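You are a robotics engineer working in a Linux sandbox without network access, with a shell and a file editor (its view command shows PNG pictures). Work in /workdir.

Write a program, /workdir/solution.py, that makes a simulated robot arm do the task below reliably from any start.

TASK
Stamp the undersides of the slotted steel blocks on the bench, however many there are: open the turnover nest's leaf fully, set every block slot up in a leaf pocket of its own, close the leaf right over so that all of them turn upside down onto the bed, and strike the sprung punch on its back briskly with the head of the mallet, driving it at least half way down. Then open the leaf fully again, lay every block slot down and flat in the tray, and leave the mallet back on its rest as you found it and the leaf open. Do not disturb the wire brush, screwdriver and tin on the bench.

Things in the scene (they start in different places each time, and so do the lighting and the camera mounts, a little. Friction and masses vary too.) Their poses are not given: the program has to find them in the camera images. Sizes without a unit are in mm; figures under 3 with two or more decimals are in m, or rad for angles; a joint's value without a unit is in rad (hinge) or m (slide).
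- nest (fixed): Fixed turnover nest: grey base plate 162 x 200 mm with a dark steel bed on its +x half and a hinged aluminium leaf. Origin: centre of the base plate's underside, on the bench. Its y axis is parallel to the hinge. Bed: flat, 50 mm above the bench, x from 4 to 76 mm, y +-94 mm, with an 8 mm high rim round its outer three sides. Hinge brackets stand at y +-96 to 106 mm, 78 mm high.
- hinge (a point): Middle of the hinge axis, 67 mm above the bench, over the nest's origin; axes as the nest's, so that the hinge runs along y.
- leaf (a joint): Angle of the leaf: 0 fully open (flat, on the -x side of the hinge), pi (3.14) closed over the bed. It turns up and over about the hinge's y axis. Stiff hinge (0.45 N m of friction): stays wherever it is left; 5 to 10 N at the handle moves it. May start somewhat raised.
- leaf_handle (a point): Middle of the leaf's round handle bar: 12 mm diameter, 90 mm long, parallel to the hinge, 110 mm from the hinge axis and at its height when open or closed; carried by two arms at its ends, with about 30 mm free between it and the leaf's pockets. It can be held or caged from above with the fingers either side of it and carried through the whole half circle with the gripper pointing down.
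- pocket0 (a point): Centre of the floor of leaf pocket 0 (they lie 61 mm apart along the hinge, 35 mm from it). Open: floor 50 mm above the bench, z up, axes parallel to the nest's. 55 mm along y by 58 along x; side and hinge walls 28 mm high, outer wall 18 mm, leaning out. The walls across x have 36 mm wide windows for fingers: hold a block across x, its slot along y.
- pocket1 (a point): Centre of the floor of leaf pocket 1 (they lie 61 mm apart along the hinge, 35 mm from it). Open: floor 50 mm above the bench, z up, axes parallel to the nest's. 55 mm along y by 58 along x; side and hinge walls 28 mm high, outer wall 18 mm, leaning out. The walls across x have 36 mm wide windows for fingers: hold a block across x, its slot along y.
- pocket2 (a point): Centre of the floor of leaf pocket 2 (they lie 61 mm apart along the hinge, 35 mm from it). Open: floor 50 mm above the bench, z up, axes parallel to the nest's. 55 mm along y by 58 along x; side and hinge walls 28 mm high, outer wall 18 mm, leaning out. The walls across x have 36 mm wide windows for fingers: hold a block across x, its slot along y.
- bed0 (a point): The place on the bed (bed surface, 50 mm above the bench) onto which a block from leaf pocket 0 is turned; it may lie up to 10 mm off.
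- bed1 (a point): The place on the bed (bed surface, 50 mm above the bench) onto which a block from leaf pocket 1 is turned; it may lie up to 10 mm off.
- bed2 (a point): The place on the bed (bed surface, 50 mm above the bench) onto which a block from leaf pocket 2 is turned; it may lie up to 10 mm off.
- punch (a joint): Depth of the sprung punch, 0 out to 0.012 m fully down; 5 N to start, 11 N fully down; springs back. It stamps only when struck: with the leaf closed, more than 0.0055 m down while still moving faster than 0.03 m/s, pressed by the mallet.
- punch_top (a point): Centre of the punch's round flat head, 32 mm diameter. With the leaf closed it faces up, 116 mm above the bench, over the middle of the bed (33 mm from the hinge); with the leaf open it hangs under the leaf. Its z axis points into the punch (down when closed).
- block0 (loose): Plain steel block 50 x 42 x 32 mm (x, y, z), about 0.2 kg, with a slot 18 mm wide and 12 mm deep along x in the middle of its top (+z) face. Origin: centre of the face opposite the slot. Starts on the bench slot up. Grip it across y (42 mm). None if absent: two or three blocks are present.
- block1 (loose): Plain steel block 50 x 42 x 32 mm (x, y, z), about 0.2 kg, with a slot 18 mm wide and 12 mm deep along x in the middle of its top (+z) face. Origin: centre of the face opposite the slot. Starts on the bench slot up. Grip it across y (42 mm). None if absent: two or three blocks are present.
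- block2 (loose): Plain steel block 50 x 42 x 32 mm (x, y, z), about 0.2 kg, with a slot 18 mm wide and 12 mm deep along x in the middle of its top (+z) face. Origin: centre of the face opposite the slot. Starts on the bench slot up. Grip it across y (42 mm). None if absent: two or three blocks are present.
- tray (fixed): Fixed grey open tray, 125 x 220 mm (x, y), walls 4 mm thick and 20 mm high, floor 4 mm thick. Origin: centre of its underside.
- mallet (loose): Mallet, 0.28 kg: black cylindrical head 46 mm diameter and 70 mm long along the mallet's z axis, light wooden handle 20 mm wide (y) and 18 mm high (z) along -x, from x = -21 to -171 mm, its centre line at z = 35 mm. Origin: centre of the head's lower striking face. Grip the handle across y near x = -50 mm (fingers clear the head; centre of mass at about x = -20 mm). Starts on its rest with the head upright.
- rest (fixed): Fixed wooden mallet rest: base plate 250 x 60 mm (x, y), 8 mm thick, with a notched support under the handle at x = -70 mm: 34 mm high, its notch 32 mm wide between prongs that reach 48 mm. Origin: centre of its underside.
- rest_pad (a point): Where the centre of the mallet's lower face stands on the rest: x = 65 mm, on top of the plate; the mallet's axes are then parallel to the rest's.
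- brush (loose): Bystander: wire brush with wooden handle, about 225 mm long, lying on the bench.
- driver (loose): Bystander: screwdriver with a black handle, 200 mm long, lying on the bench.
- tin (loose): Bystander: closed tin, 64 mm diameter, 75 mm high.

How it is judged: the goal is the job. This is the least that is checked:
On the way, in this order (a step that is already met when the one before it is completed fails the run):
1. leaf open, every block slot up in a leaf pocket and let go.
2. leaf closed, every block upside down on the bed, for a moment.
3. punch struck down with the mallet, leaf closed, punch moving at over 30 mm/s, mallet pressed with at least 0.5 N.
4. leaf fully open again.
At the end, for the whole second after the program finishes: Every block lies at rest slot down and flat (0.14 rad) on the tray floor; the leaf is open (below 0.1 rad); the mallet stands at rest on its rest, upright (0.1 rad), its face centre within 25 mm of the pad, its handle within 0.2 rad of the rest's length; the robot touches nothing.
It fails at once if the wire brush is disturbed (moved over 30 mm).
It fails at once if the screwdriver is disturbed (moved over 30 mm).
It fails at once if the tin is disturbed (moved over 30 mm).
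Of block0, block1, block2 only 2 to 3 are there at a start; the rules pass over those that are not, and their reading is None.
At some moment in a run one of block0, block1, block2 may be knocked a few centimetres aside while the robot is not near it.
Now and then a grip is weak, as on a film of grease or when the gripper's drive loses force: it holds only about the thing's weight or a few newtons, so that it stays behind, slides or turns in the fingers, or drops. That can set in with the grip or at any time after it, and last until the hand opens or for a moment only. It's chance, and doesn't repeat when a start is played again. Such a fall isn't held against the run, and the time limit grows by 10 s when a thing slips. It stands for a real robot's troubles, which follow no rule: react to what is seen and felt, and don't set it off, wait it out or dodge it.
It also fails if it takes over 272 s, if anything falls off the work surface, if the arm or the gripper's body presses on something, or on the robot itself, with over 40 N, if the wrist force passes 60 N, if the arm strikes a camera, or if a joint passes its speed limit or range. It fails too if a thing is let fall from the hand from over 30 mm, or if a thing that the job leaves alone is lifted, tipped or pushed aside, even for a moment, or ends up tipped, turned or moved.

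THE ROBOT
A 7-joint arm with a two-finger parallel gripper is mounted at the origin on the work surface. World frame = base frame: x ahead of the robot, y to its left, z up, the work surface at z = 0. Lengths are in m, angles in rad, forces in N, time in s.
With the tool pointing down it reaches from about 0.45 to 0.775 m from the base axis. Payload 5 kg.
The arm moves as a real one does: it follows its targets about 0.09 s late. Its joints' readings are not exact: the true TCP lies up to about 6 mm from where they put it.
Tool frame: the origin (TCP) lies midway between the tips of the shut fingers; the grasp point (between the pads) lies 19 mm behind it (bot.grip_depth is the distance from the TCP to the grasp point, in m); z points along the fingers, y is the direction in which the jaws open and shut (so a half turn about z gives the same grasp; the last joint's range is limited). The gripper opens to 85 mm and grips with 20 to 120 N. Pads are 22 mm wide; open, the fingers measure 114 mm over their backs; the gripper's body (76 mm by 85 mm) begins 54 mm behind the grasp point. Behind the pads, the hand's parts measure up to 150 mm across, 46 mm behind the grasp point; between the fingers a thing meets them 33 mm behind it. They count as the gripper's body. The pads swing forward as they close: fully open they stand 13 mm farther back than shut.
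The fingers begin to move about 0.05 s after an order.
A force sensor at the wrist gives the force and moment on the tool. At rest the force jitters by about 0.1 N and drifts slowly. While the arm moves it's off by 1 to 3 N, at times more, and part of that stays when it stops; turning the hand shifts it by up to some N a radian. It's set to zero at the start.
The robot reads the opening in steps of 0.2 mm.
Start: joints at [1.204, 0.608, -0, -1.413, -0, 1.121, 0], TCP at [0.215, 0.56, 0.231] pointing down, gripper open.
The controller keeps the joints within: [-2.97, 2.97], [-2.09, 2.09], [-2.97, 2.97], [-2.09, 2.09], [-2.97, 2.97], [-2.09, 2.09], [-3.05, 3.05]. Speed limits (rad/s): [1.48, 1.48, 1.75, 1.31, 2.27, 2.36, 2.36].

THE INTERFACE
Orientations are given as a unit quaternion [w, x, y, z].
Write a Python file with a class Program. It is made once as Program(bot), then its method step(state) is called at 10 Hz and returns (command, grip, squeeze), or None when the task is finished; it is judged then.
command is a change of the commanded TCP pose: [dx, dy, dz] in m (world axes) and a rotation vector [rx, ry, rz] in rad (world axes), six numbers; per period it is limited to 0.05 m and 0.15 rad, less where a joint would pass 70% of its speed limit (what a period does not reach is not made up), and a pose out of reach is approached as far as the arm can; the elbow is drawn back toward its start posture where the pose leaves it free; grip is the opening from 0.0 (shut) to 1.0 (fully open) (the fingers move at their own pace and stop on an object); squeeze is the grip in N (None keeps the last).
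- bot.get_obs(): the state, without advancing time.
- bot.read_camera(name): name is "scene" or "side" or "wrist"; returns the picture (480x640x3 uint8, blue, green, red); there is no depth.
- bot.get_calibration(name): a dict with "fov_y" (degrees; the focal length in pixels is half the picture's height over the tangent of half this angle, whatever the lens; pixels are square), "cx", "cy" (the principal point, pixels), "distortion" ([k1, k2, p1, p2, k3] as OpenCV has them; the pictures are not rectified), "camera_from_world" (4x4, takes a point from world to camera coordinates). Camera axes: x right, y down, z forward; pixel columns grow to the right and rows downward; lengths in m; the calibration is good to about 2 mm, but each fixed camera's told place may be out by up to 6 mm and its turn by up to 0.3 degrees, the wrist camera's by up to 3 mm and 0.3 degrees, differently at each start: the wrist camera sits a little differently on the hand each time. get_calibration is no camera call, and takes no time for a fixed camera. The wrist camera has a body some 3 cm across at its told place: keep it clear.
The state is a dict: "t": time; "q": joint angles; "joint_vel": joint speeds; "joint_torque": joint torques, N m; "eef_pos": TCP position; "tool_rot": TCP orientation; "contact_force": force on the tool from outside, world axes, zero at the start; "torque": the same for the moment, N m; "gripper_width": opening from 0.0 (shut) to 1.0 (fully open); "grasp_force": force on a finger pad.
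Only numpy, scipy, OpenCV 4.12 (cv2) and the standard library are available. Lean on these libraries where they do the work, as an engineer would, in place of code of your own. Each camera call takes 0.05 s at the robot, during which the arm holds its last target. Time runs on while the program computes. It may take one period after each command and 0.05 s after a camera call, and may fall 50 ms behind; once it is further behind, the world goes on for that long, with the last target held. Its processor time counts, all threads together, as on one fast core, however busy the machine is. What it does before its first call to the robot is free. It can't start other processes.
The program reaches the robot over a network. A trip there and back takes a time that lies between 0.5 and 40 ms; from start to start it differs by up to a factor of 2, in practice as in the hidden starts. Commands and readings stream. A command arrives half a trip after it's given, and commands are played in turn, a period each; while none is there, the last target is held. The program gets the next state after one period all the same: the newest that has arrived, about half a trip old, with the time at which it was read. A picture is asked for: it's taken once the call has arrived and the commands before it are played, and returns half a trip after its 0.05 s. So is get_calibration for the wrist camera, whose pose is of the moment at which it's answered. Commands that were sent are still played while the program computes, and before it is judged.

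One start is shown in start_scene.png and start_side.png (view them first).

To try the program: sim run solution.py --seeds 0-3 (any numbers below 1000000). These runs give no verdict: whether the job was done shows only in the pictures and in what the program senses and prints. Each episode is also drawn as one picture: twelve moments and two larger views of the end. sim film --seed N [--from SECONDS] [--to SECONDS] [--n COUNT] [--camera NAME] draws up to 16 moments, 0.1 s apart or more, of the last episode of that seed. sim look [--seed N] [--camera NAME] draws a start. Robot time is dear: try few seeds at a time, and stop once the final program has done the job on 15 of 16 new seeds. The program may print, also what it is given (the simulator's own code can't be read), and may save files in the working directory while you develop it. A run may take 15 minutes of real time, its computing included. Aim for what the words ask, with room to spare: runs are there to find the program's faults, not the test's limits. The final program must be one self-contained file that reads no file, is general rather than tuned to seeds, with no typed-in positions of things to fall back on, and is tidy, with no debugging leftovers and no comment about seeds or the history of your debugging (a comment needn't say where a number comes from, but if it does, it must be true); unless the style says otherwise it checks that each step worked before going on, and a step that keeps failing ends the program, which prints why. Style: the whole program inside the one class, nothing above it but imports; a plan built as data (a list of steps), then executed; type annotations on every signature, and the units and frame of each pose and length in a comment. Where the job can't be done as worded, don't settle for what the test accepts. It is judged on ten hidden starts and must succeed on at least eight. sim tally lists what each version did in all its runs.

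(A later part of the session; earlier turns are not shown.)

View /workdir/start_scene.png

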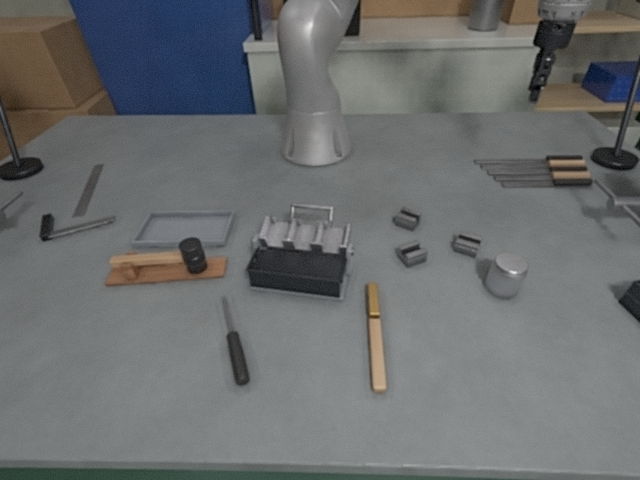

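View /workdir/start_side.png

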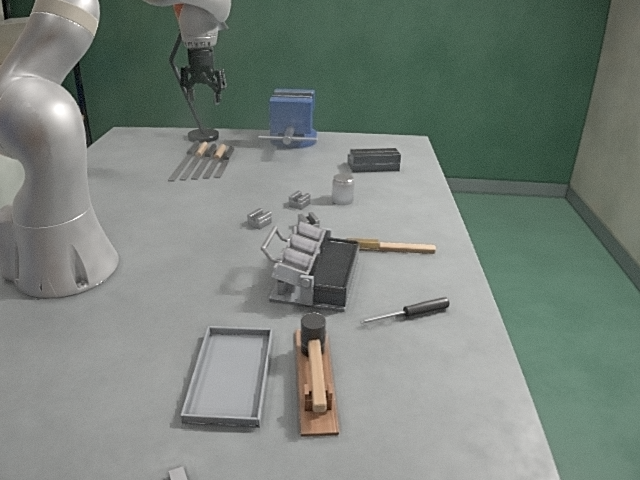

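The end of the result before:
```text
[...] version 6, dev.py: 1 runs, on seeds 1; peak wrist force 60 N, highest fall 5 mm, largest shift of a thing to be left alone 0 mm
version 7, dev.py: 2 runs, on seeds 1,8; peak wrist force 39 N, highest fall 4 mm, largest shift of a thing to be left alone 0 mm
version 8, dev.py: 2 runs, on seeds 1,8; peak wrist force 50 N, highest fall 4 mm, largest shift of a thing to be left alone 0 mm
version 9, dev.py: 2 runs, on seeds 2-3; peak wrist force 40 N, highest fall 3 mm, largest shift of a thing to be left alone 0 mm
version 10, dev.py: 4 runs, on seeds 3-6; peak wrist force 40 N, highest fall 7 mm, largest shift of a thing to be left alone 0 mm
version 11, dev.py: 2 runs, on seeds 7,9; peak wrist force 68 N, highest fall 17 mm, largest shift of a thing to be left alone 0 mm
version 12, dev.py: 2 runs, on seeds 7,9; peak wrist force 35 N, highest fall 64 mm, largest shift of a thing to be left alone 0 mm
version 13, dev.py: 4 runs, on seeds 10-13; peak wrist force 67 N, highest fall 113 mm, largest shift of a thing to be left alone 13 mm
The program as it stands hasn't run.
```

```bash
cd /workdir; sed -n 140,185p src/e_task.py; python3 lg.py 79648 105 108; python3 ov.py 79648 22,23,24; cat last.txt | cut -c1-220 | tail -80
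```

View /workdir/pics/t.png

```text
        return places.reshape(-1, 2)[room.argmax()]

    @staticmethod
    def ranked(things: Sequence[Thing]) -> list[Thing]:
        """Things in the order of their evidence, the best first."""
        return sorted(things, key=attrgetter("evidence"), reverse=True)

    def distinct(self, blocks: Sequence[Thing]) -> list[Thing]:
        """Those of the block fits that are good and don't overlap a better one."""
        kept: list[Program.Thing] = []
        for block in self.ranked(blocks):
            if block.score > self.SEEN and all(self.apart(block.pose, other.pose) > 0.04
                                               for other in kept):
                kept.append(block)
        return kept

    @staticmethod
    def apart(first: np.ndarray, second: np.ndarray) -> float:
        """Level distance between two world poses, m."""
        return float(np.linalg.norm(first[:2, 3] - second[:2, 3]))

    @staticmethod
    def local(base: Thing, thing: Thing) -> np.ndarray:
        """A thing's pose in the frame of `base`, m."""
        return np.linalg.inv(base.pose) @ thing.pose

    @staticmethod
    def in_reach(position: np.ndarray) -> np.ndarray:
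        """The nearest position (world, m) at which the hand can point down."""
        radius = np.hypot(*position[:2])
        return np.r_[position[:2] * np.clip(radius, 0.45, 0.74) / radius, position[2]]

    def look_around(self, centre: np.ndarray, height: float) -> Motion:
        """Pictures of a place (world x, y; m) from three sides, the TCP at `height` (m)."""
        self.opening, views = self.FULL_OPENING, []
        for offset in ((0.05, 0), (0, 0.06), (-0.05, 0)):  # world, m
            position = self.in_reach(np.r_[centre + offset, height])
            yield from self.travel(self.hand_down(position, np.pi / 2), height)
            views.append(self.look())
        return views

    def fit_fallen(self, last: Thing, views: Sequence[View], lies: Sequence[np.ndarray],
                   others: Sequence[Thing], step: float, gap: float) -> Thing:
        """The likeliest pose of a thing that fell near where it was `last` known.

        `lies` are the ways in which it may lie level, as world poses over the origin. If none
seed 12: ran (59.94 s, 19.27 s of it while the program computed)
  peaks (forces smoothed over 0.04 s; joint_speed as a share of its limit): {'wrist_N': 24.39, 'joint_speed': 0.54}
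  printed:
    key 27778
    1.7 #0 pads | [570.1, 342.5, 353.6] y1.57 up[-0.0, 0.0, -1.0] a0.000 s0.82
    6.0 #4 base | [566.7, 38.7, 2.6] y-0.13 up a0.000 s0.52 | [648.0, 29.5, -1.9] y3.01 up a0.000 s0.29 | [562.7, 5.7, 1.8] y-0.14 up a0.000 s0.28
    6.0 #4 tray | [433.9, -280.1, 1.2] y0.10 up a0.000 s0.42 | [434.0, -264.8, -1.9] y0.09 up a0.000 s0.36 | [710.2, 16.6, 0.5] y3.04 up a0.000 s0.28
    6.0 #4 rest | [608.2, -219.2, 10.2] y1.65 up a0.000 s0.54 | [605.4, -197.4, 13.8] y1.66 up a0.000 s0.41 | [609.2, -241.6, 14.1] y1.66 up a0.000 s0.38
    6.0 #4 tin | [643.0, 418.0, 0.1] y-0.00 up a0.000 s0.37 | [526.3, 50.2, -0.9] y-0.00 up a0.000 s0.27 | [520.2, -12.6, 1.0] y-0.00 up a0.000 s0.26
    6.0 #4 block | [583.4, 241.6, 16.0] y2.04 up a0.000 s0.54 | [427.2, 262.7, 16.0] y1.10 up a0.000 s0.59 | [489.1, 369.0, 16.0] y1.52 up a0.000 s0.66
    6.0 #4 blocks | [583.4, 241.6, 16.0] y2.04 up a0.000 s0.54 | [427.2, 262.7, 16.0] y1.10 up a0.000 s0.59 | [489.1, 369.0, 16.0] y1.52 up a0.000 s0.66
    6.0 #4 spot [0.3775 0.4025] 0.07999999821186066
    10.5 #5 nest | [567.3, 39.5, 1.7] y-0.14 up a0.226 s0.61
    22.5 #6 nest | [566.4, 40.2, 3.5] y-0.14 up a3.140 s0.65
    24.6 #7 rest | [609.4, -218.8, 9.7] y1.65 up a0.000 s0.68
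    25.2 #8 mallet | [609.4, -218.8, 9.7] y1.65 up a0.000 s0.67
    28.7 #9 held | [609.6, -218.7, 20.9] y1.65 up a0.000 s0.55 | [609.8, -221.0, 20.8] y1.65 up[-0.02, 0.0, 1.0] a0.000 s0.73 | [609.3, -218.8, 21.6] y1.65 up a0.000 s0.55
    29.7 s: INJECT at [ 0.066 -0.183  0.143]
    30 s, 'strike the punch': the thing slipped out of the fingers.
    34.3 #12 hunt | [588.4, 34.4, 93.0] y-2.13 up[0.16, 0.0, 0.99] a0.000 s0.20 | [651.4, 46.8, 14.8] y-2.58 up[0.16, 0.0, 0.99] a0.000 s0.12 | [699.1, -142.4, -6.1] y1.20 up a0.000 s0.22
    34.3 #12 hunt tilted | [664.7, -126.0, -10.5] y1.41 up[-0.05, 0.08, 1.0] a0.000 s0.21 | [669.0, -100.1, 9.0] y1.38 up[0.36, 0.13, 0.92] a0.000 s0.21 | [653.7, -118.5, 8.7] y1.36 up[0.28, 0.54, 0.79] a0.000 s0.21
    34 s, 'strike the punch': it can't be found.
    43.4 #15 hunt | [654.9, 41.7, 4.2] y-2.47 up[0.16, 0.0, 0.99] a0.000 s0.20 | [588.7, 34.1, 86.6] y-2.13 up[0.16, 0.0, 0.99] a0.000 s0.22 | [699.0, -142.2, -5.7] y1.20 up a0.000 s0.22
    43.4 #15 hunt tilted | [663.5, -128.7, -15.3] y1.42 up[-0.06, 0.09, 0.99] a0.000 s0.22 | [664.7, -125.4, -9.6] y1.42 up[-0.03, 0.07, 1.0] a0.000 s0.22 | [669.0, -115.0, 14.3] y1.35 up[0.23, 0.03, 0.97] a0.000 s0.21
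    43 s, 'strike the punch': it can't be found.
    52.4 #18 hunt | [588.3, 34.2, 93.2] y-2.14 up[0.16, 0.0, 0.99] a0.000 s0.16 | [654.1, 45.0, 5.9] y-2.62 up[0.16, 0.0, 0.99] a0.000 s0.14 | [699.0, -142.2, -6.3] y1.20 up a0.000 s0.23
    52.4 #18 hunt tilted | [663.5, -127.8, -11.7] y1.41 up[-0.06, 0.09, 0.99] a0.000 s0.22 | [652.8, -116.3, 12.0] y1.37 up[0.29, 0.53, 0.8] a0.000 s0.21 | [651.9, -90.0, 75.9] y1.35 up[0.2, 0.41, 0.89] a0.000 s0.19
    52 s, 'strike the punch': it can't be found.
    Stopped: 'strike the punch' failed 4 times; last, it can't be found.
seed 13: ran (60.11 s, 18.96 s of it while the program computed)
  peaks (forces smoothed over 0.04 s; joint_speed as a share of its limit): {'wrist_N': 32.98, 'joint_speed': 0.54}
  printed:
    key 78248
    1.7 #0 pads | [571.8, 341.3, 353.3] y1.57 up[-0.0, 0.0, -1.0] a0.000 s0.86
    6.1 #4 base | [590.1, 34.9, 1.0] y-0.09 up a0.000 s0.43 | [588.0, -6.0, -6.8] y-0.09 up a0.000 s0.28 | [588.1, 7.6, 0.0] y-0.12 up a0.000 s0.23
    6.1 #4 tray | [451.8, -279.4, -0.5] y0.00 up a0.000 s0.53 | [572.5, -265.5, -1.3] y0.00 up a0.000 s0.26 | [451.4, -335.0, -3.6] y0.00 up a0.000 s0.22
    6.1 #4 rest | [603.1, -222.6, 9.1] y1.59 up a0.000 s0.56 | [603.4, -242.0, 9.8] y1.59 up a0.000 s0.37 | [602.0, -194.0, 11.1] y1.59 up a0.000 s0.36
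    6.1 #4 tin | [653.7, 426.0, -0.3] y0.00 up a0.000 s0.40 | [546.6, -24.2, -2.5] y-0.00 up a0.000 s0.27 | [647.4, 402.6, -0.8] y0.00 up a0.000 s0.20
    6.1 #4 block | [589.5, 251.4, 16.0] y1.06 up a0.000 s0.74 | [457.7, 262.1, 16.0] y2.07 up a0.000 s0.62 | [498.2, 383.0, 16.0] y1.58 up a0.000 s0.74
    6.1 #4 blocks | [589.5, 251.4, 16.0] y1.06 up a0.000 s0.74 | [457.7, 262.1, 16.0] y2.07 up a0.000 s0.62 | [498.2, 383.0, 16.0] y1.58 up a0.000 s0.74
    6.1 #4 spot [0.3825 0.355 ] 0.08500000089406967
    10.6 #5 nest | [590.0, 35.3, 1.3] y-0.10 up a0.050 s0.62
    22.8 #6 nest | [589.4, 35.9, 1.9] y-0.10 up a3.132 s0.67
    25.0 #7 rest | [603.8, -223.0, 9.3] y1.59 up a0.000 s0.66
    25.6 #8 mallet | [603.7, -222.4, 9.3] y1.59 up a0.000 s0.64
    29.1 #9 held | [603.7, -222.4, 22.4] y1.59 up a0.000 s0.39 | [603.6, -225.4, 21.0] y1.59 up[-0.02, 0.0, 1.0] a0.000 s0.71 | [603.7, -222.4, 21.1] y1.59 up a0.000 s0.39
    30.1 s: INJECT at [ 0.038 -0.189  0.146]
    31 s, 'strike the punch': the thing slipped out of the fingers.
    34.7 #12 hunt | [629.7, 28.2, 96.2] y-1.02 up a0.000 s0.20 | [619.7, 22.2, 91.7] y-2.62 up[0.16, 0.0, 0.99] a0.000 s0.19 | [673.6, 43.5, 9.2] y-2.86 up[0.16, 0.0, 0.99] a0.000 s0.11
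    34.7 #12 hunt tilted | [633.1, -3.6, 39.2] y1.87 up[0.62, -0.18, 0.76] a0.000 s0.21 | [632.9, -5.0, 37.7] y1.84 up[0.6, -0.16, 0.79] a0.000 s0.19 | [632.8, -6.0, 36.2] y1.58 up[0.6, -0.03, 0.8] a0.000 s0.18
    35 s, 'strike the punch': it can't be found.
    43.6 #15 hunt | [619.8, 23.4, 91.0] y-2.64 up[0.16, 0.0, 0.99] a0.000 s0.21 | [629.6, 28.0, 95.7] y-1.02 up a0.000 s0.20 | [673.2, 42.7, 9.5] y-2.85 up[0.16, 0.0, 0.99] a0.000 s0.09
    43.6 #15 hunt tilted | [643.1, -9.9, 18.0] y1.53 up[0.58, -0.1, 0.81] a0.000 s0.21 | [634.0, -1.2, 43.2] y1.90 up[0.67, -0.2, 0.72] a0.000 s0.22 | [633.0, -3.2, 38.0] y1.93 up[0.62, -0.2, 0.76] a0.000 s0.21
    44 s, 'strike the punch': it can't be found.
    52.7 #18 hunt | [629.6, 28.2, 96.7] y-1.02 up a0.000 s0.18 | [619.9, 22.3, 90.4] y-2.62 up[0.16, 0.0, 0.99] a0.000 s0.17 | [671.6, 44.5, 14.2] y-2.93 up[0.16, 0.0, 0.99] a0.000 s0.11
    52.7 #18 hunt tilted | [633.0, -3.0, 38.1] y1.93 up[0.63, -0.2, 0.75] a0.000 s0.21 | [633.2, -5.0, 36.9] y1.85 up[0.59, -0.16, 0.79] a0.000 s0.19 | [642.1, -7.1, 34.8] y1.55 up[0.59, -0.12, 0.8] a0.000 s0.19
    53 s, 'strike the punch': it can't be found.
    Stopped: 'strike the punch' failed 4 times; last, it can't be found.
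seed 12 drawn, picture: /workdir/pics/film_29_12.png
seed 13 drawn, picture: /workdir/pics/film_29_13.png
2 run
Traceback (most recent call last):
  File "/workdir/ov.py", line 5, in <module>
    P.mount_error=shots[i][4]; v=view(P,shots[i])
                  ~~~~~^^^
IndexError: list index out of range
```

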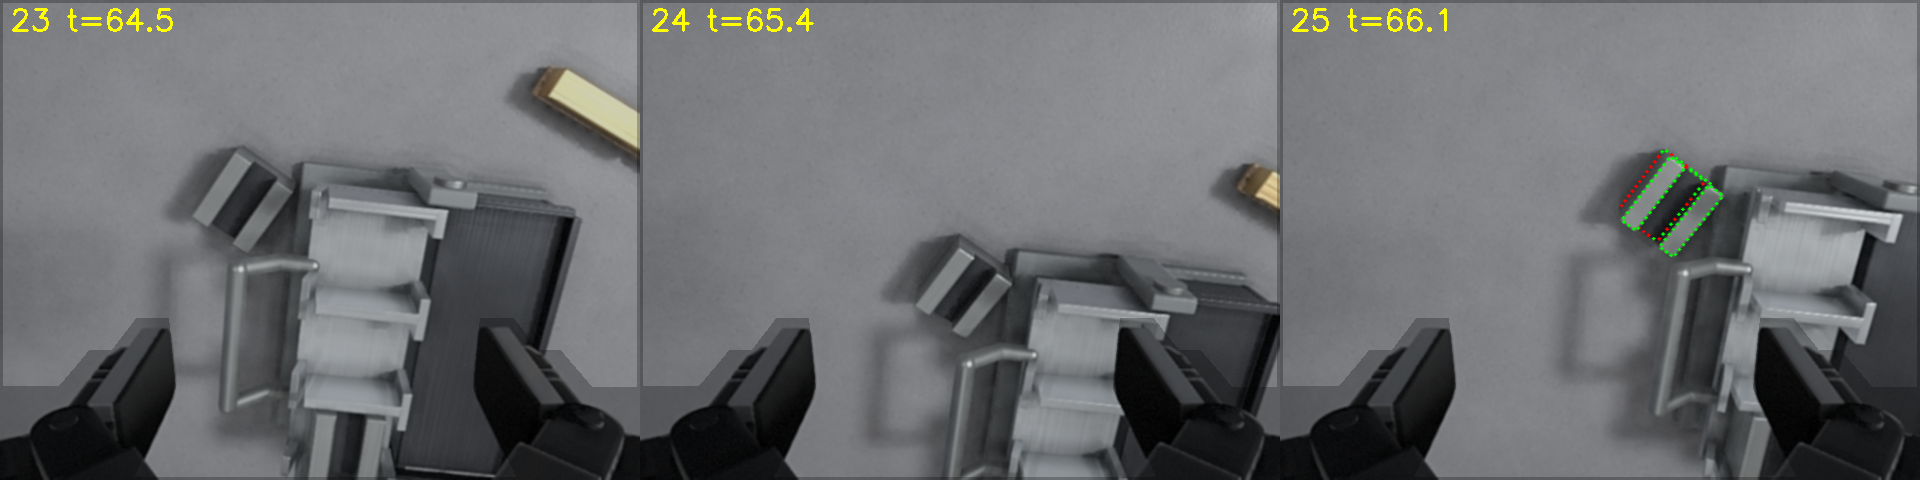

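```bash
cd /workdir; ls -t pics | head; sim film --seed 10 --from 103 --to 107.4 --n 8 --camera wrist; sim film --seed 13 --from 29.5 --to 32 --n 12 --camera side
```

```text
film_29_13.png
film_29_12.png
film_27_11.png
film_27_10.png
t.png
film_25_9.png
film_25_7.png
t2.png
film_23_9.png
film_23_7.png
picture: /workdir/pics/part_3_10.png
picture: /workdir/pics/part_4_13.png
```

View /workdir/pics/part_3_10.png

View /workdir/pics/part_4_13.png

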